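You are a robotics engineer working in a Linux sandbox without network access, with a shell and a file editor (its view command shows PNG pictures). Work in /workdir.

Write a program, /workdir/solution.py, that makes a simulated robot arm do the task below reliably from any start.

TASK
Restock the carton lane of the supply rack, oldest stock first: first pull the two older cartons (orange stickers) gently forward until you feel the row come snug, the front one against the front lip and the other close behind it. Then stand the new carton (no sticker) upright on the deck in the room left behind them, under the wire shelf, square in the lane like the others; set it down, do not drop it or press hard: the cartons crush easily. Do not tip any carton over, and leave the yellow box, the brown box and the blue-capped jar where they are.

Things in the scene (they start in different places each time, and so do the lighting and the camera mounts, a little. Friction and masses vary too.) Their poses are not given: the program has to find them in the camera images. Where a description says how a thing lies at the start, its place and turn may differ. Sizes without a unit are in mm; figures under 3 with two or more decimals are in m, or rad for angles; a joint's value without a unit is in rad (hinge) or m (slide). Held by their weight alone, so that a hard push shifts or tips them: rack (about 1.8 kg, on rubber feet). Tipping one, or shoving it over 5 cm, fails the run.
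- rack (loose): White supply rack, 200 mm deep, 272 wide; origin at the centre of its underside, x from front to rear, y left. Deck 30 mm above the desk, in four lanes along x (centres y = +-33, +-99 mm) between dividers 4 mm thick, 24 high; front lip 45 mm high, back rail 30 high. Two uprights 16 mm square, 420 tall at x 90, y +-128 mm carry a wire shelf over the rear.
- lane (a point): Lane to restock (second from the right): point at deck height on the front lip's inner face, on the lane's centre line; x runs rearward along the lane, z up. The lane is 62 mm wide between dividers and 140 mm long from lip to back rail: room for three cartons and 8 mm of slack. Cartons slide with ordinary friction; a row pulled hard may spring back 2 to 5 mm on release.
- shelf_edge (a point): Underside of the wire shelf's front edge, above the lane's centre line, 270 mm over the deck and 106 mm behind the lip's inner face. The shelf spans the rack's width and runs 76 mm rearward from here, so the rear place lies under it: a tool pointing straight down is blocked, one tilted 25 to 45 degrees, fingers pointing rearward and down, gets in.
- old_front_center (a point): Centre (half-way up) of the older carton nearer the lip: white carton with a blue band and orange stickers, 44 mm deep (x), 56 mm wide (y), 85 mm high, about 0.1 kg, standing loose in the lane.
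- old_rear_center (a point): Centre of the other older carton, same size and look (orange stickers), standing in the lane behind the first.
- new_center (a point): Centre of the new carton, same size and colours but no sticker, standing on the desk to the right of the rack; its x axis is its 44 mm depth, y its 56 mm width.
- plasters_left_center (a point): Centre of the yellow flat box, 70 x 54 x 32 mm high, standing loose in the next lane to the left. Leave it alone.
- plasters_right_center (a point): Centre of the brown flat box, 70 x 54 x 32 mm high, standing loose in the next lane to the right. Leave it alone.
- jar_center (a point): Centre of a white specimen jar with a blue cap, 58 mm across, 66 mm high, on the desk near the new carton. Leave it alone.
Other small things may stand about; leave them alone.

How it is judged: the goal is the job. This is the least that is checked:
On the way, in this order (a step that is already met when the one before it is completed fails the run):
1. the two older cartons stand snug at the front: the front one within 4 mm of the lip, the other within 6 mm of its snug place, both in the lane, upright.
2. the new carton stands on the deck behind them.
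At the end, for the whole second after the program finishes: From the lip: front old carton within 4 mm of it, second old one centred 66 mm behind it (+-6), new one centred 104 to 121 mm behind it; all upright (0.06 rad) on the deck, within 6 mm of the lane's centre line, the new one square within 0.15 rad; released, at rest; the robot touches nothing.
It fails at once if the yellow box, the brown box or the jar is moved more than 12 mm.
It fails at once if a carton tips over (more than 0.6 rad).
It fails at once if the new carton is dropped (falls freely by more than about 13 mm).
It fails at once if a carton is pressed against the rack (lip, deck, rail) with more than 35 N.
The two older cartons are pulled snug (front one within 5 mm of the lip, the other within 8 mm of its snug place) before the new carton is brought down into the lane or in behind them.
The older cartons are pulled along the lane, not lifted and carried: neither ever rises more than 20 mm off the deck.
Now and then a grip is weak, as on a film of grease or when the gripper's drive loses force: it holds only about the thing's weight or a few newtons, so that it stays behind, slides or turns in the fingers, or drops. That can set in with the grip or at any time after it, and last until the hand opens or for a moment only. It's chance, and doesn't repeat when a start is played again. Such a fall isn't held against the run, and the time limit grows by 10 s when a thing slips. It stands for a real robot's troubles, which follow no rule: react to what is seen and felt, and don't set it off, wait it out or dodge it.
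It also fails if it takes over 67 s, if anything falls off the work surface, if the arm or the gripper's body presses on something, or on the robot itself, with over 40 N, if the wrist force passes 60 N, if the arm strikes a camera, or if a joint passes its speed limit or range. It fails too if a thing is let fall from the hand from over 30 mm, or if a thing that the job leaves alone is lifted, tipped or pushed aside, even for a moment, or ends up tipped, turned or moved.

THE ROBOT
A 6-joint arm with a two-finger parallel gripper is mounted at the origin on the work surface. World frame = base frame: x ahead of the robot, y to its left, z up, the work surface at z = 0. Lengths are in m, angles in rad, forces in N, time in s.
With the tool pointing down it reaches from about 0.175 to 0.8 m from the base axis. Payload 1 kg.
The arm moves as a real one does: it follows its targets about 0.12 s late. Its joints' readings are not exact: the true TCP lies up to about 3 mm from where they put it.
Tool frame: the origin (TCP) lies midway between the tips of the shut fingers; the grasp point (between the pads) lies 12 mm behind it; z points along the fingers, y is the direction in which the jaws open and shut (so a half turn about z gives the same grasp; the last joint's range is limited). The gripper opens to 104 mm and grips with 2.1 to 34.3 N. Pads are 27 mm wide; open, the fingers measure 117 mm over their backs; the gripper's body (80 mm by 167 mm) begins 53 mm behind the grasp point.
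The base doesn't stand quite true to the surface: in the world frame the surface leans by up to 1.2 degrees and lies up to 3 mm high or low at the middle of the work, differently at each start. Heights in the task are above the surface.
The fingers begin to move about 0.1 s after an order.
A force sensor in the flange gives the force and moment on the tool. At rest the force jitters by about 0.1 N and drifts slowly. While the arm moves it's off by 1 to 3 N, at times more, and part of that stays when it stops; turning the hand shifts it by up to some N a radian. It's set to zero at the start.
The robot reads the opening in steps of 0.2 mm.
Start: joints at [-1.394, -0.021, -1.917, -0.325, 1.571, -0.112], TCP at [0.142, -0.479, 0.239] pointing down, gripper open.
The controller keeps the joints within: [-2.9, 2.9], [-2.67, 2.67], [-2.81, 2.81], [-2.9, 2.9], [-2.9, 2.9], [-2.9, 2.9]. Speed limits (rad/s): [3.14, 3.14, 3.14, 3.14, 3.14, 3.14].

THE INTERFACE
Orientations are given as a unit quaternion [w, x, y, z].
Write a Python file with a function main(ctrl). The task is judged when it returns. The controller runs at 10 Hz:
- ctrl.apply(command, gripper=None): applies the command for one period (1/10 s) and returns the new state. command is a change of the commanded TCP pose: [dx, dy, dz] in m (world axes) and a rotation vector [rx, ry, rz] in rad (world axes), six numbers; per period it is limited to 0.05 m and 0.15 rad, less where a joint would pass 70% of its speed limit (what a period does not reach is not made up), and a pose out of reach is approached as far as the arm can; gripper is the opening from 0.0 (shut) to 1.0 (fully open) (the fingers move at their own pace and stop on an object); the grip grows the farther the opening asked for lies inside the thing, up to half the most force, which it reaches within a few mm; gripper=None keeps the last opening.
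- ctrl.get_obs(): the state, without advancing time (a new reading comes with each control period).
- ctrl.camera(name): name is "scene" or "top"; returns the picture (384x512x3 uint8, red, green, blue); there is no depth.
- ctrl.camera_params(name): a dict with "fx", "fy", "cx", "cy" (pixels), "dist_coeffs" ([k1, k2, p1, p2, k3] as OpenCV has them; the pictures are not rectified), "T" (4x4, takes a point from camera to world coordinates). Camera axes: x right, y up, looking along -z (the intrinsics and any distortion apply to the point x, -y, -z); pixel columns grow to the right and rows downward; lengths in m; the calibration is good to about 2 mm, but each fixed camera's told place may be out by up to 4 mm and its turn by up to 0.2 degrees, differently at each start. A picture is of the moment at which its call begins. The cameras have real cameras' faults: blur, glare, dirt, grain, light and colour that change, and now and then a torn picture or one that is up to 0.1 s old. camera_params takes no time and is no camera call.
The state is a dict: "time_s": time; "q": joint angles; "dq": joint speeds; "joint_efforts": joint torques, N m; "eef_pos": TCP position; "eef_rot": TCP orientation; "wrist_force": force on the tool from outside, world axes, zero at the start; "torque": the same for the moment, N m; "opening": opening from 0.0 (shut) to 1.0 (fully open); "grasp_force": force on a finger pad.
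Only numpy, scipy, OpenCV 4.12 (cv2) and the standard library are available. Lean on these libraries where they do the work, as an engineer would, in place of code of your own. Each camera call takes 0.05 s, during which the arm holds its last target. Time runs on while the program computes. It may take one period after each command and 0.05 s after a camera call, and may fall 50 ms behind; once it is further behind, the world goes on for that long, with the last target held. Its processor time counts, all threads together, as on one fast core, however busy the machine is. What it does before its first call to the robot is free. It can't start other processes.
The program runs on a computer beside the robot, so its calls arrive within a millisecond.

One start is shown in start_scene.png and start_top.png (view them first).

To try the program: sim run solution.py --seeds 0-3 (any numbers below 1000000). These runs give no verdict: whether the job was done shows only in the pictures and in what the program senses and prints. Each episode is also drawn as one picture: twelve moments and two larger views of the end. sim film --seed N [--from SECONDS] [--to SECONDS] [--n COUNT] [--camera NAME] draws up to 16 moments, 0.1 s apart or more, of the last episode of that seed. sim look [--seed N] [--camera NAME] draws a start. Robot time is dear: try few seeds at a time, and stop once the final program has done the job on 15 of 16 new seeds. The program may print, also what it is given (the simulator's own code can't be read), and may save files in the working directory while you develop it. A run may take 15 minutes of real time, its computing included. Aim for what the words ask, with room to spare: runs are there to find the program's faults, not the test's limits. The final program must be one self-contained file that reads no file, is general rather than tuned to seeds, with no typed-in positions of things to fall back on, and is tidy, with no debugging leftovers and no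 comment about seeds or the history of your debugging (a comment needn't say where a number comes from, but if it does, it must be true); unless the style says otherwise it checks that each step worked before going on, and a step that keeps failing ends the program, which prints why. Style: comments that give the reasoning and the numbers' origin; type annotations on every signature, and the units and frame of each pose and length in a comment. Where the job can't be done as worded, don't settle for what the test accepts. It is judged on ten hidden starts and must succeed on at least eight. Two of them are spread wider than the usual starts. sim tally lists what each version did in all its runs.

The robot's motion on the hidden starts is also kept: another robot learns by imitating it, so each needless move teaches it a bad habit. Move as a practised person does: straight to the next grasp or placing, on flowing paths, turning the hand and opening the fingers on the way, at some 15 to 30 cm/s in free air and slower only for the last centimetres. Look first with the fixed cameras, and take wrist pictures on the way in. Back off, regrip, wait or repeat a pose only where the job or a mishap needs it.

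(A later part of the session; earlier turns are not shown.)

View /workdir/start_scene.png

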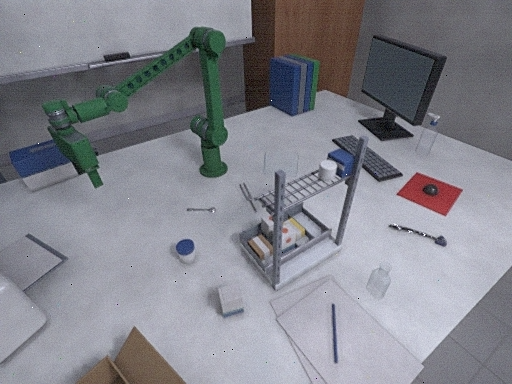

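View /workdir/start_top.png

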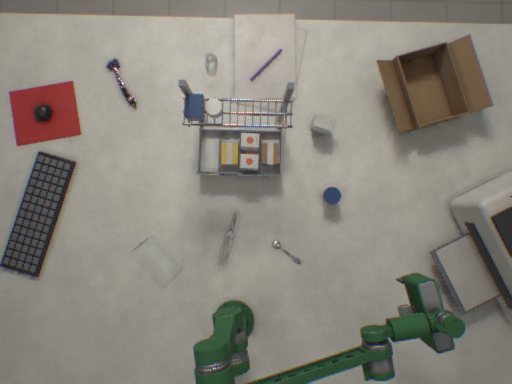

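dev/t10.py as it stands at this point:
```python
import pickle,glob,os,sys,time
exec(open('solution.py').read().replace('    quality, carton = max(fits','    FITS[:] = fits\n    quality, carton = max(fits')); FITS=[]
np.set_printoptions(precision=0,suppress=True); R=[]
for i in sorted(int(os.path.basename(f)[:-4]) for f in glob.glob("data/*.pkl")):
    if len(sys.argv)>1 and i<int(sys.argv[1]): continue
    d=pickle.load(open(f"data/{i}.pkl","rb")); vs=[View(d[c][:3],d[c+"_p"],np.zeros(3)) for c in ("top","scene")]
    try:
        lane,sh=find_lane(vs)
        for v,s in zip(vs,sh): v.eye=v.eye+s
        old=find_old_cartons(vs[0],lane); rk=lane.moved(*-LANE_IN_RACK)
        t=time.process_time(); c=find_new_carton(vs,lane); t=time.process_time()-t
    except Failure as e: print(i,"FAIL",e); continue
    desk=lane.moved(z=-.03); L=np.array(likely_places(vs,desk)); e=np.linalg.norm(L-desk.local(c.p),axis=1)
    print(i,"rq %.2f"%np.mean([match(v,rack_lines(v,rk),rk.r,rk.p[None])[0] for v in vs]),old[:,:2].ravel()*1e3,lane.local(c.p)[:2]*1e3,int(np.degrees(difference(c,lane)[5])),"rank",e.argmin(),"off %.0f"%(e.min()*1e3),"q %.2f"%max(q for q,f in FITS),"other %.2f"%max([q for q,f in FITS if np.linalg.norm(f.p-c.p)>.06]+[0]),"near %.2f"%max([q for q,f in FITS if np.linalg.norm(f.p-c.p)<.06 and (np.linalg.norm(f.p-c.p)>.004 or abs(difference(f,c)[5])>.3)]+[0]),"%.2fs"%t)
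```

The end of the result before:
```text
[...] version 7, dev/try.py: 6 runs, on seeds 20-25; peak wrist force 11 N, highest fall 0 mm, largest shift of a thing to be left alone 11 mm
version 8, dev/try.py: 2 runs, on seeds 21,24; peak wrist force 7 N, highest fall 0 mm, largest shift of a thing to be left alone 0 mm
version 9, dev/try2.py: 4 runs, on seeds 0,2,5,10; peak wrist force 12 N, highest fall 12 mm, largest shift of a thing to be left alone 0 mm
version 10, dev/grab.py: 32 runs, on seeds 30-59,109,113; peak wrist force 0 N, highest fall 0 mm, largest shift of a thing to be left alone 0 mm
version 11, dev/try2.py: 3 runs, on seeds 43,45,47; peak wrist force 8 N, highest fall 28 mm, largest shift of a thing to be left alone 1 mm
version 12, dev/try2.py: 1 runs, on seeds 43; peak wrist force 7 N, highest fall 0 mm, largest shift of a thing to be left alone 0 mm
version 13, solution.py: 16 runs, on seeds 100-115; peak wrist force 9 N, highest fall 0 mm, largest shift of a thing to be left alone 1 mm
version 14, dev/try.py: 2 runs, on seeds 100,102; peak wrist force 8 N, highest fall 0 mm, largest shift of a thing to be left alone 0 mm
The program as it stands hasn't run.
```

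```bash
cd /workdir && sed -n 270,500p solution.py
```

```bash
cd /workdir && sed -n 500,698p solution.py
```

```bash
cd /workdir && OPENBLAS_NUM_THREADS=1 python3 dev/t10.py
```

```text
    rows = []
    for along, (i, j) in enumerate([(1, 2), (0, 2), (0, 1)]):
        if abs(eye[along]) > 0.9 * np.linalg.norm(eye):  # seen end-on: too short to be of use
            continue
        run = axes[along] * (half[along] - 3)
        for si, sj in product((-1, 1), repeat=2):
            # The underside's edges are lost between the band and the carton's own shadow.
            if max(si * facing[i], sj * facing[j]) > 0.05 and (j, sj) != (2, -1):
                middle = centre + si * half[i] * axes[i] + sj * half[j] * axes[j]
                rows.append((middle - run, middle + run, np.cross(run, eye), EITHER))
    for i in (0, 1):
        if abs(facing[i]) > 0.12:
            middle = np.sign(eye[i]) * half[i] * axes[i] + BAND_Z / MM * Z
            run = axes[1 - i] * (half[1 - i] - 3)
            rows.append((middle - run, middle + run, Z, DARK))
            if abs(facing[i]) > 0.35:  # colour is coarser than brightness and needs a full view
                rows.append((middle - run, middle + run, Z, BLUE))
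    rows = [(a, b, side / np.linalg.norm(side), kind) for a, b, side, kind in rows]
    return Lines.cut(rows, 17)


def peaks(score: Array, floor: float, spacing: int) -> list[tuple[int, int]]:
    """Local maxima above floor as pixels (column, row), strongest first."""
    rows, columns = np.nonzero((score == cv2.dilate(score, np.ones((spacing, spacing))))
                               & (score > floor))
    return [(columns[i], rows[i]) for i in np.argsort(-score[rows, columns])]


def find_stickers(top: View, plane: Pose, height: float) -> list[Array]:
    """World points of small round orange spots, taken to be `height` m above `plane`.

    A sticker is some 7 pixels across and, unlike a box or a pad, has no orange all round it.
    """
    ring = abs(np.hypot(*np.mgrid[-6:7, -6:7]) - 6) < 0.5
    smooth = cv2.GaussianBlur(top.orange, (0, 0), 1.5)
    score = smooth - cv2.dilate(smooth, ring.astype(np.uint8))
    spots = []
    for column, row in peaks(score[6:-6, 6:-6], 0.05, 9)[:8]:
        patch = top.orange[row + 1:row + 12, column + 1:column + 12]
        level = 0.4 * patch.max() + 0.6 * np.median(patch)
        down, right = ndimage.center_of_mass(np.clip(patch - level, 0, None))
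        spots.append(top.meet((column + 1 + right, row + 1 + down), plane, height))
    return spots


def find_lane(views: Sequence[View]) -> tuple[Pose, Array]:
    """The lane's pose (world), and the shift of each camera (m, world) that makes them agree."""
    # Two stickers one behind the other give the lane roughly: the strongest such pair is used.
    spots = find_stickers(views[TOP], WORLD, LANE_IN_RACK[2] + HEIGHT)
    pairs = [(i + j, a, b) for (i, a), (j, b) in product(enumerate(spots), repeat=2)
             if 0.038 < np.linalg.norm(b - a) < 0.105 and b[0] - a[0] > abs(b[1] - a[1])]
    for _, front, rear in sorted(pairs, key=lambda pair: pair[0]):
        heading = np.arctan2(rear[1] - front[1], rear[0] - front[0])
        middle = (front + rear) / 2 * [1, 1, 0]

        # The pair's middle lies 44 to 96 mm behind the lip, and its heading may be 0.12 rad off.
        slides = np.array(list(product(np.arange(-4, 57, 3), (27, 30, 33, 36, 39), [0]))) * MM
        trials = []
        for yaw in heading + np.linspace(-0.14, 0.14, 15):
            r = turn(z=yaw)
            places = middle + slides @ r.T
            score = sum(match(v, rack_lines(v, Pose(middle, r)), r, places) for v in views)
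            trials.append((score.max(), *places[score.argmax()], yaw))

        # x: rack's place (3), yaw, the desk's lean (2), and each camera's error of place (2 x 3).
        def place(x: Array, view: int) -> Pose:
            error = x[6 + 3 * view:9 + 3 * view]
            return Pose(x[:3] - error, turn(x[4], x[5]) @ turn(z=x[3]))

        def quality(x: Array) -> float:
            poses = [place(x, i) for i in range(len(views))]
            return np.mean([match(v, rack_lines(v, q), q.r, q.p[None])
                            for v, q in zip(views, poses)])

        # The prior's spreads are about half the limits that the task states.
        spread = np.r_[1, 1, 3 * MM, 1, 0.012, 0.012, np.full(6, 2.5 * MM)]
        starts = [np.r_[trial[1:], np.zeros(8)] for trial in sorted(trials, reverse=True)[:3]]
        x = max((fit_lines(views, rack_lines, place, s, spread, (3, 2.5, 2, 1.5, 1, 1, .7, .7))
                 for s in starts), key=quality)
        if quality(x) > 0.5:
            rack = Pose(x[:3], place(x, 0).r)
            return rack.moved(*LANE_IN_RACK), x[6:].reshape(2, 3)
    raise Failure("the rack with its two stickered cartons is not to be seen")


def find_old_cartons(top: View, lane: Pose) -> Array | None:
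    """Centres of the older cartons' tops (m, lane frame), front one first; None if not seen."""
    spots = [lane.local(spot) for spot in find_stickers(top, lane, HEIGHT)]
    inside = [q for q in spots if abs(q[1]) < 10 * MM and 10 * MM < q[0] < 130 * MM][:2]
    return np.array(sorted(inside, key=lambda q: q[0])) if len(inside) == 2 else None


def carton_match(views: Sequence[View], r: Array, places: Array) -> Array:
    """How well a carton turned by r shows at each of places (m, world), up to 1."""
    pose = Pose(places.mean(axis=0), r)
    shares = [(len(lines.kind), match(view, lines, r, places))
              for view in views for lines in [carton_lines(view, pose)]]
    return sum(count * share for count, share in shares) / sum(count for count, _ in shares)


def clutter(views: Sequence[View], carton: Pose) -> float:
    """Share of a carton's top (pose: world) that shows edges. Clutter fits any outline fairly
    well, but only a real carton has a plain top."""
    top = HEIGHT / MM
    rows = [((-10, y, top), (10, y, top), Y, EITHER) for y in (-12, -4, 4, 12)]
    rows += [((x, -14, top), (x, 14, top), X, EITHER) for x in (-8, 0, 8)]
    lines = Lines.cut(rows, 10)
    return float(np.mean([match(view, lines, carton.r, carton.p[None]) for view in views]))


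def blue_topped(top: View, carton: Pose) -> bool:
    """Whether a supposed carton (pose: world) is really the jar, which is much the same size."""
    points = [(x * MM, y * MM, HEIGHT) for x, y in product((-16, 0, 16), repeat=2)]
    pixels = top.project(carton.at(points)).astype(np.float32)[None]
    tint = cv2.remap(top.blue, pixels, None, cv2.INTER_LINEAR) - np.median(top.blue[::8, ::8])
    return bool(tint.max() > 0.25)  # measured: a carton gives under 0.1, the cap about 0.5


def likely_places(views: Sequence[View], desk: Pose) -> list[Array]:
    """Places (m, in `desk`) where a carton may stand, likeliest first, whatever its yaw.

    Both cameras should see an outline round a plain top there, and the side camera a dark band
    below. Colour is no guide: against the light the band is nearly grey.
    """
    # Right of the rack, whose side is at y = -103 mm, and as far as the arm might reach.
    x, y = np.meshgrid(np.arange(-450, 400, 6), np.arange(-130, -900, -6), indexing="ij")
    places = np.dstack([x, y, 0 * x]) * MM

    def sample(view: View, picture: Array, offset: Array) -> Array:
        pixels = view.project(desk.at(places + offset)).astype(np.float32)
        return cv2.remap(picture, pixels, None, cv2.INTER_LINEAR)

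    spokes = [turn(z=angle) @ X for angle in np.arange(12) * np.pi / 6]
    score = np.zeros(x.shape, np.float32)
    for view in views:
        edges = np.tanh(np.hypot(view.maps[..., 0], view.maps[..., 1]) / CLEAR_LINE / 2)
        near_edge = cv2.dilate(edges, np.ones((3, 3)))
        score += np.mean([sample(view, near_edge, HEIGHT * Z + WIDTH / 2 * spoke)
                          for spoke in spokes], axis=0)
        score -= sample(view, cv2.blur(edges, (5, 5)), HEIGHT * Z)
    toward = (desk.local(views[SCENE].eye) - places) * [1, 1, 0]
    toward /= np.linalg.norm(toward, axis=-1, keepdims=True)
    dark = cv2.dilate(cv2.blur(views[SCENE].maps[..., 2], (5, 3)), np.ones((5, 3)))
    score += np.tanh(sample(views[SCENE], dark, BAND_Z * Z + WIDTH / 2 * toward) / CLEAR_LINE) / 2
    world = desk.at(places)
    reach = np.hypot(world[..., 0], world[..., 1])
    score[(reach < 0.3) | (reach > 0.85) | (world[..., 0] < 0.15)] = 0
    return [places[row, column] for column, row in peaks(score, 0.0, 11)]


def find_new_carton(views: Sequence[View], lane: Pose) -> Pose:
    """The pose (world) of the carton standing on the desk, its x axis away from the robot."""
    desk = lane.moved(z=-LANE_IN_RACK[2])
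    grid = np.array(list(product(np.arange(-18, 19, 3), np.arange(-18, 19, 3), [0]))) * MM

    # x: place (3) and yaw on the desk, and what is left of the cameras' disagreement (2).
    def place(x: Array, view: int) -> Pose:
        return desk @ Pose(x[:3] + (view - 0.5) * np.r_[x[4:], 0], turn(z=x[3]))

    spread = np.array([1, 1, 2 * MM, 1, 2 * MM, 2 * MM])
    fits = []
    for centre in likely_places(views, desk)[:6]:
        places, trials = desk.at(centre + grid), []
        for yaw in np.linspace(-np.pi / 2, np.pi / 2, 15, endpoint=False):
            score = carton_match(views, desk.r @ turn(z=yaw), places)
            trials.append((score.max(), *desk.local(places[score.argmax()]), yaw))
        for trial in sorted(trials, reverse=True)[:4]:
            start = np.r_[trial[1:], 0, 0]
            x = fit_lines(views, carton_lines, place, start, spread, (1.5, 1.2, 1, 1, .7, .7, .7))
            carton = desk @ Pose(x[:3], turn(z=x[3]))
            if carton.r[:, 0] @ carton.p < 0:
                carton = carton.turned(np.pi)
            quality = carton_match(views, carton.r, carton.p[None])[0] - clutter(views, carton) / 2
            if not blue_topped(views[TOP], carton):
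                fits.append((quality, carton))
    quality, carton = max(fits, key=lambda fit: fit[0], default=(0.0, WORLD))
    if quality < 0.48:  # measured: a carton gives 0.59 or more, other things up to 0.44
        raise Failure("the new carton is not to be seen standing on the desk")
    return carton


def raised_band(scene: View, lane: Pose) -> float | None:
    """Height (m, lane frame) of a carton caught above the rear place; None if none shows.

    The back rail hides the band of a carton that stands on the deck.
    """
    x = (SNUG_X[2] + DEPTH / 2) / MM + 4
    lines = Lines.cut([((x, -24, BAND_Z / MM), (x, 24, BAND_Z / MM), Z, BLUE)], 8)
    heights = np.arange(DIVIDER_HEIGHT, 45 * MM, 2 * MM)
    strength = scene.evidence(lines, lane.r, lane.at(np.outer(heights, Z)), np.zeros(1), 3)[0]
    # An upright may hide half of it. Measured: under 0.01 when seated, 0.02 to 0.15 when raised.
    strength = np.sort(strength[..., 0], axis=1)[:, -3:].mean(axis=1)
    return float(heights[strength.argmax()]) if strength.max() > 0.018 else None


# ---------------------------------------------------------------------------------------------
# The arm
# ---------------------------------------------------------------------------------------------

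PERIOD = 0.1  # s
JAW_SPAN = 104 * MM  # the opening at 1.0
PAD_BACK = 12 * MM  # from the TCP back to the grasp point
TRAVEL_SPEED, NEAR_SPEED = 0.28, 0.16  # m/s, in free air and among things
ACCELERATION = 0.6  # m/s^2
TURN_RADIUS = 0.25  # m of path that one rad of turning counts as: about 1 rad/s at full speed
KNOCK_FORCE = 9.0  # N of sudden change; the sensor's own error in motion is 1 to 3


def difference(pose: Pose, start: Pose) -> Array:
    """The shift (m) and the rotation vector (rad) from start to pose, along the world's axes."""
    return np.r_[pose.p - start.p, Rotation.from_matrix(pose.r @ start.r.T).as_rotvec()]


@dataclass(frozen=True)
class Via:
    """A TCP pose (world) on a path, the speed up to it (m/s), and its corner's rounding (m)."""

    pose: Pose
    speed: float
    blend: float = 0.0


def plan(start: Pose, vias: Sequence[Via], end_speed: float) -> list[Pose]:
    """TCP poses (world), one per period, along straight legs joined by rounded corners.

    The path starts from rest and ends at end_speed, m/s.
    """
    def encode(pose: Pose) -> Array:
        return np.r_[pose.p, difference(pose, start)[3:] * TURN_RADIUS]

    corners = [encode(start)] + [encode(via.pose) for via in vias]
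```

```text
    corners = [encode(start)] + [encode(via.pose) for via in vias]
    points, caps = [corners[0]], [vias[0].speed]
    for i, via in enumerate(vias, start=1):
        corner, following = corners[i], corners[min(i + 1, len(vias))]
        before, after = points[-1] - corner, following - corner
        share = 1.0 if i + 1 == len(vias) else 0.5  # leave room for the next corner's rounding
        enter = corner + before * min(0.95, via.blend / (np.linalg.norm(before) + 1e-9))
        leave = corner + after * min(0.95 * share, via.blend / (np.linalg.norm(after) + 1e-9))
        t = np.linspace(0, 1, 41)[1:, None]
        points += list(points[-1] + (enter - points[-1]) * t)
        caps += [via.speed] * len(t)
        if i < len(vias):
            points += list((1 - t) ** 2 * enter + 2 * t * (1 - t) * corner + t ** 2 * leave)
            caps += list(np.linspace(via.speed, vias[i].speed, len(t)))
    points, speed = np.array(points), np.array(caps)
    steps = np.linalg.norm(np.diff(points, axis=0), axis=1) + 1e-9

    # Slow down for bends, then limit the acceleration forward and backward along the path.
    heading = np.diff(points, axis=0) / steps[:, None]
    bend = np.linalg.norm(np.diff(heading, axis=0), axis=1) / steps[1:] + 1e-9
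    speed[1:-1] = np.minimum(speed[1:-1], np.maximum(np.sqrt(ACCELERATION / bend), 0.02))
    speed[0], speed[-1] = 0.0, end_speed
    for i, step in enumerate(steps):
        speed[i + 1] = min(speed[i + 1], np.sqrt(speed[i] ** 2 + 2 * ACCELERATION * step))
    for i, step in reversed(list(enumerate(steps))):
        speed[i] = min(speed[i], np.sqrt(speed[i + 1] ** 2 + 2 * ACCELERATION * step))
    times = np.r_[0, np.cumsum(2 * steps / (speed[:-1] + speed[1:] + 1e-9))]
    ticks = np.linspace(0, times[-1], int(np.ceil(times[-1] / PERIOD)) + 1)[1:]
    samples = np.column_stack([np.interp(ticks, times, column) for column in points.T])
    return [Pose(s[:3], turn(*s[3:] / TURN_RADIUS) @ start.r) for s in samples]


class Mishap(Exception):
    """Something went wrong that a fresh look and another try may put right."""


class Arm:
    """Absolute TCP targets and tared force readings on top of the controller's increments."""

    def __init__(self, ctrl: Any) -> None:
        self.ctrl = ctrl
        self.state = ctrl.get_obs()
        self.target = self.pose  # world
        self.increments: list[Array] = []  # as sent: m and rad, world
        self.wrenches: list[Array] = []  # as read: N and N m, world
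        self.zero = np.zeros(6)

    @property
    def pose(self) -> Pose:
        """The TCP's pose as the joints read it (world)."""
        w, x, y, z = self.state["eef_rot"]
        return Pose(np.array(self.state["eef_pos"]), Rotation.from_quat([x, y, z, w]).as_matrix())

    @property
    def gap(self) -> float:
        """Distance between the pads, m."""
        return self.state["opening"] * JAW_SPAN

    def step(self, target: Pose, gap: float | None = None) -> None:
        """Spend one period heading for a TCP pose (world) and, if given, a jaw gap (m)."""
        self.increments.append(difference(target, self.target))
        self.state = self.ctrl.apply(self.increments[-1], None if gap is None else gap / JAW_SPAN)
        self.target = target
        self.wrenches.append(np.r_[self.state["wrist_force"], self.state["torque"]])

    def nudge(self, frame: Pose, shift: ArrayLike = (0, 0, 0), gap: float | None = None) -> None:
        """Spend one period moving the target by shift (m, along the axes of `frame`)."""
        self.step(Pose(self.target.p + frame.r @ shift, self.target.r), gap)

    def tare(self) -> None:
        """The sensor wanders by several N as the arm moves, so zero it just before feeling."""
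        self.zero = np.mean(self.wrenches[-3:], axis=0)

    def force(self, frame: Pose) -> Array:
        """Force on the tool since the last tare, N, along the axes of `frame`."""
        return (self.wrenches[-1] - self.zero)[:3] @ frame.r

    def moment(self, frame: Pose) -> Array:
        """Moment at the flange since the last tare, N m, along the axes of `frame`."""
        return (self.wrenches[-1] - self.zero)[3:] @ frame.r

    def lag(self, frame: Pose) -> Array:
        """The shift (m, along the axes of `frame`) that brings the target back to the TCP."""
        return (self.pose.p - self.target.p) @ frame.r

    def glide(self, vias: Sequence[Via], gap: float | None = None, end_speed: float = 0.0,
              watch: Callable[[], None] = lambda: None) -> None:
        """Follow a path through free air, calling watch after each period; a knock stops it."""
        for count, pose in enumerate(plan(self.target, vias, end_speed)):
            self.step(pose, gap)
            watch()
            if count < 2:
                continue
            recent = np.mean(self.wrenches[-1 - min(count, 5):-1], axis=0)
            if np.linalg.norm((self.wrenches[-1] - recent)[:3]) > KNOCK_FORCE:
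                self.step(self.pose)
                raise Mishap("the hand met something on its way")
            # The controller's own target cannot be read, and at the start the arm rests a few mm
            # from it. At a steady pace the arm trails it by a fixed lag (weights from a logged
            # move), so whatever else separates the two is an error in our record of the target.
            last, before = self.increments[-1], self.increments[-2]
            if np.linalg.norm(last[:3]) > 8 * MM and np.linalg.norm((last - before)[:3]) < 1.5 * MM:
                error = 0.3 * (difference(self.pose, self.target) + 0.89 * last + 0.25 * before)
                self.target = Pose(self.target.p + error[:3], turn(*error[3:]) @ self.target.r)


# ---------------------------------------------------------------------------------------------
# The job
# ---------------------------------------------------------------------------------------------

def grip_pose(x: float, z: float, tilt: float) -> Pose:
    """The TCP in the carton frame: grasp point at x, z (m), fingers tilted (rad) toward +x."""
    return Pose(np.array([x, 0, z]), turn(y=-tilt) @ turn(x=np.pi)).moved(z=PAD_BACK)


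# The tilt takes the wrist clear of the shelf, but lowers the gripper's body toward the cartons
# in front: these grips leave it about 10 mm. Gripping a little behind the centre keeps the
# slanted fingers off the next carton.
PULL_GRIP = grip_pose(6 * MM, 69 * MM, np.radians(25))
CARRY_GRIP = grip_pose(3.5 * MM, 72 * MM, np.radians(28))
OPEN_GAP, SHUT_GAP = WIDTH + 28 * MM, WIDTH - 6 * MM  # m; 6 mm inside gives a 17 N grip
FIRM_GRIP = 12.0  # N
STAND_OFF = 0.09  # m back along the fingers, which puts their tips 50 mm above a carton
CARRY_Z = 55 * MM  # lane frame: the carton's underside, some 20 mm over the jar and flat boxes
ENTRY_X = SNUG_X[2] + 11 * MM  # lane frame: the line along which the new carton comes in
GATE_Y = -0.2  # m, lane frame: from here inward the hand overlaps the upright sideways
ENOUGH_ROOM = 4 * MM  # by rack_clearance, whose shapes are already on the large side
CREEP = 1.2 * MM  # per period; contact force then grows by a few N a period
SNUG_FORCE = 5.0  # N; sliding both cartons takes about 2
LANDED_FORCE = 3.5  # N; well above the sensor's 1 N of error at a creep
TOUCH_MOMENT = 0.2  # N m, about 1 N at the carton; the moment is far quieter than the force
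TRIES = 4


def give_way(force: float) -> float:
    """Shift (m) for one period that relieves a force (N) beyond the sensor's noise."""
    return float(np.sign(force) * np.clip((abs(force) - 1.2) * 0.4, 0, 1)) * MM


def rack_clearance(lane: Pose, tool: Pose) -> float:
    """Room (m) between the hand at a TCP pose (world) and the rack's right upright and shelf."""
    # Lane frame, mm: the upright's axis and the shelf's right edge, both taken as 11 mm thick.
    rack = np.r_[np.linspace((184, -95, 0), (184, -95, 390), 27),
                 np.linspace((112, -100, 270), (182, -100, 270), 6)] * MM
    points = tool.local(lane.at(rack))
    # Tool frame, mm: centre and half sizes of the gripper's body and, from pictures, the wrist.
    boxes = np.array([[(0, 0, -115), (40, 84, 50)], [(0, 0, -230), (40, 40, 65)]]) * MM
    return min(np.linalg.norm(np.maximum(abs(points - centre) - half, 0), axis=1).min()
               for centre, half in boxes) - 11 * MM


class Job:
    """The steps of the restocking, and what is known of the scene."""

    def __init__(self, ctrl: Any) -> None:
        self.ctrl, self.arm = ctrl, Arm(ctrl)
        self.shifts = np.zeros((2, 3))  # m, world: corrections to the cameras' told places
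        views = [self.look(TOP), self.look(SCENE)]
        self.lane, self.shifts = find_lane(views)  # world
        for view, shift in zip(views, self.shifts):
            view.eye = view.eye + shift
        self.old = find_old_cartons(views[TOP], self.lane)  # m, lane frame
        if self.old is None:
            raise Failure("the two older cartons are not to be seen in the lane")
        self.new = WORLD  # world: the pose in which the new carton is to be gripped
        self.spot = WORLD  # world: a place on the desk known to be free for it
        self.twist = 0.0  # rad by which it must first be turned to stand in that pose
        self.aim_at(find_new_carton(views, self.lane))
        self.snug = False
        self.centre_y = 0.0  # m, lane frame: the lane's centre line by the arm's own readings

    def look(self, camera: int) -> View:
        """A fresh view from the TOP or the SCENE camera."""
        name = ("top", "scene")[camera]
        return View([self.ctrl.camera(name) for _ in range(3)], self.ctrl.camera_params(name),
                    self.shifts[camera])

    def lifted(self, carton: Pose) -> Pose:
        """A carton's pose (world) raised to carrying height.

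        It also starts forward and turns toward the lane's heading, away from the shelf's corner.
        """
        x, y, _ = self.lane.local(carton.p)
        to_lane = np.clip(difference(self.lane, carton)[5], -0.3, 0.3)
        return Pose(self.lane.at([np.clip(ENTRY_X, x - 35 * MM, x), y, CARRY_Z]),
                    carton.r @ turn(z=to_lane))

    def aim_at(self, carton: Pose) -> None:
        """Plan the grasp of the carton on the desk (world), twisted if the rack is in the way."""
        def room(angle: float) -> float:
            pose = carton.turned(angle)
            grasp = pose @ CARRY_GRIP
            tools = (grasp.moved(z=-STAND_OFF), grasp, self.lifted(pose) @ CARRY_GRIP)
            return min(ENOUGH_ROOM, *(rack_clearance(self.lane, tool) for tool in tools))

        self.twist = max(np.radians([0, 8, 16, 24, 32]), key=room)
        self.spot = self.new = carton.turned(self.twist)

    # ----- Moves shared by the steps
```

```text
0 rq 0.89 [ 43.   1. 105.   1.] [  25. -392.] -8 rank 0 off 4 q 0.86 other 0.43 near 0.41 0.51s
1 rq 0.89 [ 32.  -0. 102.  -1.] [-130. -534.] -28 rank 0 off 5 q 0.88 other 0.32 near 0.45 0.49s
2 rq 0.89 [39.  0. 99. -0.] [  21. -245.] 1 rank 1 off 3 q 0.75 other 0.37 near 0.23 0.51s
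3 rq 0.81 [ 31.  -0. 110.  -1.] [ 144. -280.] -17 rank 1 off 2 q 0.85 other 0.35 near 0.35 0.51s
4 rq 0.91 [ 38.  -0. 110.  -0.] [ 133. -390.] -49 rank 0 off 3 q 0.82 other 0.46 near 0.68 0.49s
5 rq 0.91 [30.  0. 93.  1.] [ 179. -423.] -41 rank 0 off 6 q 0.80 other 0.42 near 0.51 0.50s
6 rq 0.91 [ 44.   1. 108.  -1.] [ -45. -307.] -24 rank 0 off 4 q 0.79 other 0.40 near 0.54 0.47s
7 rq 0.88 [ 35.   1. 111.   0.] [-113. -310.] -30 rank 1 off 1 q 0.80 other 0.29 near 0.22 0.48s
8 rq 0.80 [41. -0. 92. -1.] [-201. -557.] -48 rank 1 off 4 q 0.71 other 0.35 near 0.36 0.49s
9 rq 0.87 [41.  1. 93.  0.] [ 147. -185.] 0 rank 0 off 3 q 0.85 other 0.37 near 0.44 0.47s
10 rq 0.92 [ 36.  -0. 100.   1.] [ 137. -296.] 0 rank 0 off 4 q 0.89 other 0.25 near 0.36 0.51s
11 rq 0.77 [ 32.   1. 113.   1.] [ 225. -570.] -36 rank 0 off 3 q 0.82 other 0.42 near 0.65 0.51s
20 rq 0.86 [ 37.  -2. 110.  -0.] [-130. -341.] -49 rank 1 off 2 q 0.72 other 0.44 near 0.00 0.53s
21 rq 0.86 [ 40.   1. 116.   0.] [ -87. -333.] -49 rank 1 off 6 q 0.69 other 0.29 near 0.51 0.52s
22 rq 0.84 [37.  1. 94. -0.] [ 105. -284.] -29 rank 1 off 4 q 0.79 other 0.35 near 0.00 0.53s
23 rq 0.79 [ 40.   0. 110.  -0.] [ -17. -268.] 1 rank 1 off 1 q 0.86 other 0.42 near 0.00 0.51s
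24 rq 0.84 [ 36.   0. 107.   1.] [ 130. -497.] -53 rank 0 off 8 q 0.85 other 0.33 near 0.57 0.50s
25 rq 0.65 [29. -2. 95. -1.] [ 190. -226.] -12 rank 1 off 4 q 0.82 other 0.49 near 0.00 0.54s
30 rq 0.75 [ 43.   1. 103.   0.] [ 113. -543.] -7 rank 2 off 5 q 0.67 other 0.53 near 0.55 0.57s
31 rq 0.83 [ 38.  -2. 113.  -1.] [ 168. -286.] -13 rank 0 off 1 q 0.85 other 0.41 near 0.57 0.51s
32 rq 0.82 [ 41.   1. 112.   0.] [ -19. -404.] -22 rank 1 off 4 q 0.66 other 0.37 near 0.41 0.49s
33 rq 0.88 [37. -1. 95. -0.] [ -89. -536.] -52 rank 0 off 2 q 0.85 other 0.38 near 0.27 0.45s
34 rq 0.63 [ 37.  -0. 104.   1.] [ 141. -569.] -37 rank 1 off 3 q 0.78 other 0.51 near 0.58 0.48s
35 rq 0.91 [ 30.  -1. 110.   1.] [ -83. -197.] -48 rank 0 off 5 q 0.82 other 0.42 near 0.73 0.60s
36 rq 0.78 [40. -1. 99. -1.] [ 173. -333.] -12 rank 1 off 1 q 0.75 other 0.34 near 0.00 0.56s
37 rq 0.92 [35. -0. 96. -0.] [ -81. -437.] -26 rank 1 off 3 q 0.86 other 0.42 near 0.42 0.53s
38 rq 0.79 [ 44.  -2. 102.  -1.] [  96. -252.] -18 rank 1 off 2 q 0.69 other 0.51 near 0.00 0.54s
39 rq 0.70 [ 38.   0. 114.   0.] [ 214. -369.] -20 rank 3 off 5 q 0.59 other 0.44 near 0.00 0.48s
40 rq 0.93 [ 39.   0. 105.   1.] [ 177. -294.] -27 rank 1 off 4 q 0.75 other 0.37 near 0.00 0.53s
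41 rq 0.76 [ 43.  -1. 100.  -0.] [  39. -449.] -29 rank 1 off 3 q 0.77 other 0.28 near 0.37 0.45s
42 rq 0.71 [31.  1. 95. -1.] [ 102. -246.] -2 rank 0 off 2 q 0.81 other 0.38 near 0.00 0.52s
43 rq 0.93 [ 38.  -1. 101.   0.] [ 115. -190.] -14 rank 0 off 1 q 0.83 other 0.41 near 0.31 0.52s
44 rq 0.80 [ 31.   1. 108.   0.] [ 118. -296.] -34 rank 1 off 5 q 0.73 other 0.39 near 0.00 0.48s
45 rq 0.94 [ 36.   0. 101.  -0.] [-232. -487.] -69 rank 1 off 5 q 0.67 other 0.42 near 0.65 0.49s
46 rq 0.92 [ 44.  -1. 103.   1.] [  93. -391.] -43 rank 0 off 4 q 0.83 other 0.39 near 0.70 0.52s
47 rq 0.82 [ 47.  -1. 107.  -1.] [ 221. -455.] -43 rank 1 off 5 q 0.83 other 0.35 near 0.00 0.52s
48 rq 0.90 [ 40.   1. 110.  -1.] [ 117. -340.] -12 rank 1 off 3 q 0.77 other 0.43 near 0.38 0.50s
49 rq 0.89 [ 40.  -1. 104.  -1.] [ -67. -363.] -44 rank 1 off 6 q 0.78 other 0.36 near 0.00 0.51s
50 rq 0.80 [31. -0. 99. -1.] [-132. -337.] -58 rank 1 off 7 q 0.78 other 0.30 near 0.55 0.54s
51 rq 0.90 [ 41.   0. 101.   1.] [ 156. -251.] -19 rank 0 off 1 q 0.85 other 0.36 near 0.50 0.56s
52 rq 0.79 [38.  1. 98.  1.] [  67. -476.] -22 rank 1 off 4 q 0.74 other 0.41 near 0.56 0.56s
53 rq 0.78 [ 31.  -1. 116.  -0.] [ 119. -284.] -21 rank 0 off 5 q 0.81 other 0.50 near 0.00 0.54s
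54 rq 0.87 [ 30.  -1. 113.   0.] [ 119. -544.] -39 rank 0 off 2 q 0.88 other 0.33 near 0.68 0.52s
55 rq 0.93 [35.  1. 92.  0.] [ 106. -248.] -19 rank 0 off 4 q 0.79 other 0.37 near 0.00 0.53s
56 rq 0.92 [ 37.  -0. 105.  -0.] [ -43. -288.] -26 rank 0 off 2 q 0.90 other 0.41 near 0.00 0.55s
57 rq 0.92 [34. -1. 97. -0.] [ 130. -321.] -8 rank 1 off 4 q 0.77 other 0.37 near 0.40 0.49s
58 rq 0.80 [ 41.  -0. 103.   1.] [-159. -579.] -37 rank 0 off 6 q 0.74 other 0.45 near 0.50 0.50s
59 rq 0.85 [33. -1. 96.  1.] [ 153. -361.] 5 rank 1 off 4 q 0.80 other 0.36 near 0.00 0.53s
109 rq 0.83 [ 38.  -2. 104.   0.] [ -24. -516.] -10 rank 1 off 2 q 0.69 other 0.40 near 0.00 0.54s
113 rq 0.93 [36.  1. 92.  0.] [ 135. -233.] 3 rank 0 off 4 q 0.80 other 0.46 near 0.00 0.53s
```

```bash
cd /workdir && python3 - <<'E'
s=open('solution.py').read()
s=s.replace("    if quality < 0.48:  # measured: a carton gives 0.59 or more, other things up to 0.44\n","    if quality < 0.5:  # measured: a carton gives 0.59 or more, other things seldom reach 0.5\n")
s=s.replace("likely_places(views, desk)[:6]","likely_places(views, desk)[:8]")
open('solution.py','w').write(s)
E
awk 'length>100' solution.py
OPENBLAS_NUM_THREADS=1 python3 dev/t10.py | awk '{for(i=1;i<=NF;i++) if($i=="q") print $1,$(i+1),$(i+3)}' | sort -k3 -n | tail -6
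sim run solution.py --seeds 200-207
```

```text
4 0.82 0.46
25 0.82 0.49
53 0.81 0.50
34 0.78 0.51
38 0.69 0.51
30 0.67 0.53
seed 200: ran (19.73 s, 0.68 s of it while the program computed)
  peaks (forces smoothed over 0.04 s; joint_speed as a share of its limit): {'wrist_N': 9.07, 'joint_speed': 0.26}
  printed:
    Older cartons seen 19.4 and 63.0 mm behind the lip; the row felt snug.
    New carton set down -0.1 mm from the expected height; the landing was felt.
    The lane is restocked.
seed 201: ran (20.27 s, 0.82 s of it while the program computed)
  peaks (forces smoothed over 0.04 s; joint_speed as a share of its limit): {'wrist_N': 7.24, 'joint_speed': 0.2}
  printed:
    Older cartons seen 19.9 and 63.9 mm behind the lip; the row felt snug.
    New carton set down -1.8 mm from the expected height; the landing was felt.
    The lane is restocked.
seed 202: ran (20.07 s, 0.72 s of it while the program computed)
  peaks (forces smoothed over 0.04 s; joint_speed as a share of its limit): {'wrist_N': 7.34, 'joint_speed': 0.18}
  printed:
    Older cartons seen 19.3 and 63.6 mm behind the lip; the row felt snug.
    New carton set down +0.8 mm from the expected height; the landing was felt.
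    The lane is restocked.
seed 203: ran (19.24 s, 0.69 s of it while the program computed)
  peaks (forces smoothed over 0.04 s; joint_speed as a share of its limit): {'wrist_N': 7.37, 'joint_speed': 0.21}
  printed:
    Older cartons seen 19.9 and 64.2 mm behind the lip; the row felt snug.
    New carton set down -0.9 mm from the expected height; the landing was felt.
    The lane is restocked.
seed 204: ran (19.45 s, 0.7 s of it while the program computed)
  peaks (forces smoothed over 0.04 s; joint_speed as a share of its limit): {'wrist_N': 7.6, 'joint_speed': 0.22}
  printed:
    Older cartons seen 22.7 and 66.4 mm behind the lip; the row felt snug.
    New carton set down +1.2 mm from the expected height; the landing was felt.
    The lane is restocked.
seed 205: ran (19.73 s, 0.68 s of it while the program computed)
  peaks (forces smoothed over 0.04 s; joint_speed as a share of its limit): {'wrist_N': 7.31, 'joint_speed': 0.2}
  printed:
    Older cartons seen 21.1 and 65.4 mm behind the lip; the row felt snug.
    New carton set down +0.6 mm from the expected height; the landing was felt.
    The lane is restocked.
seed 206: ran (25.42 s, 1.37 s of it while the program computed)
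  peaks (forces smoothed over 0.04 s; joint_speed as a share of its limit): {'wrist_N': 7.26, 'joint_speed': 0.36}
  printed:
    Older cartons seen 20.5 and 64.9 mm behind the lip; the row felt snug.
    Mishap: the carton is not in the fingers.
    New carton set down +1.2 mm from the expected height; the landing was felt.
    The lane is restocked.
seed 207: ran (19.05 s, 0.7 s of it while the program computed)
  peaks (forces smoothed over 0.04 s; joint_speed as a share of its limit): {'wrist_N': 8.77, 'joint_speed': 0.21}
  printed:
    Older cartons seen 20.4 and 64.3 mm behind the lip; the row felt snug.
    New carton set down +1.5 mm from the expected height; the landing was felt.
    The lane is restocked.
seed 200 drawn, picture: /workdir/pics/film_98_200.png
seed 201 drawn, picture: /workdir/pics/film_98_201.png
seed 202 drawn, picture: /workdir/pics/film_98_202.png
seed 203 drawn, picture: /workdir/pics/film_98_203.png
seed 204 drawn, picture: /workdir/pics/film_98_204.png
seed 205 drawn, picture: /workdir/pics/film_98_205.png
seed 206 drawn, picture: /workdir/pics/film_98_206.png
seed 207 drawn, picture: /workdir/pics/film_98_207.png
8 run
```

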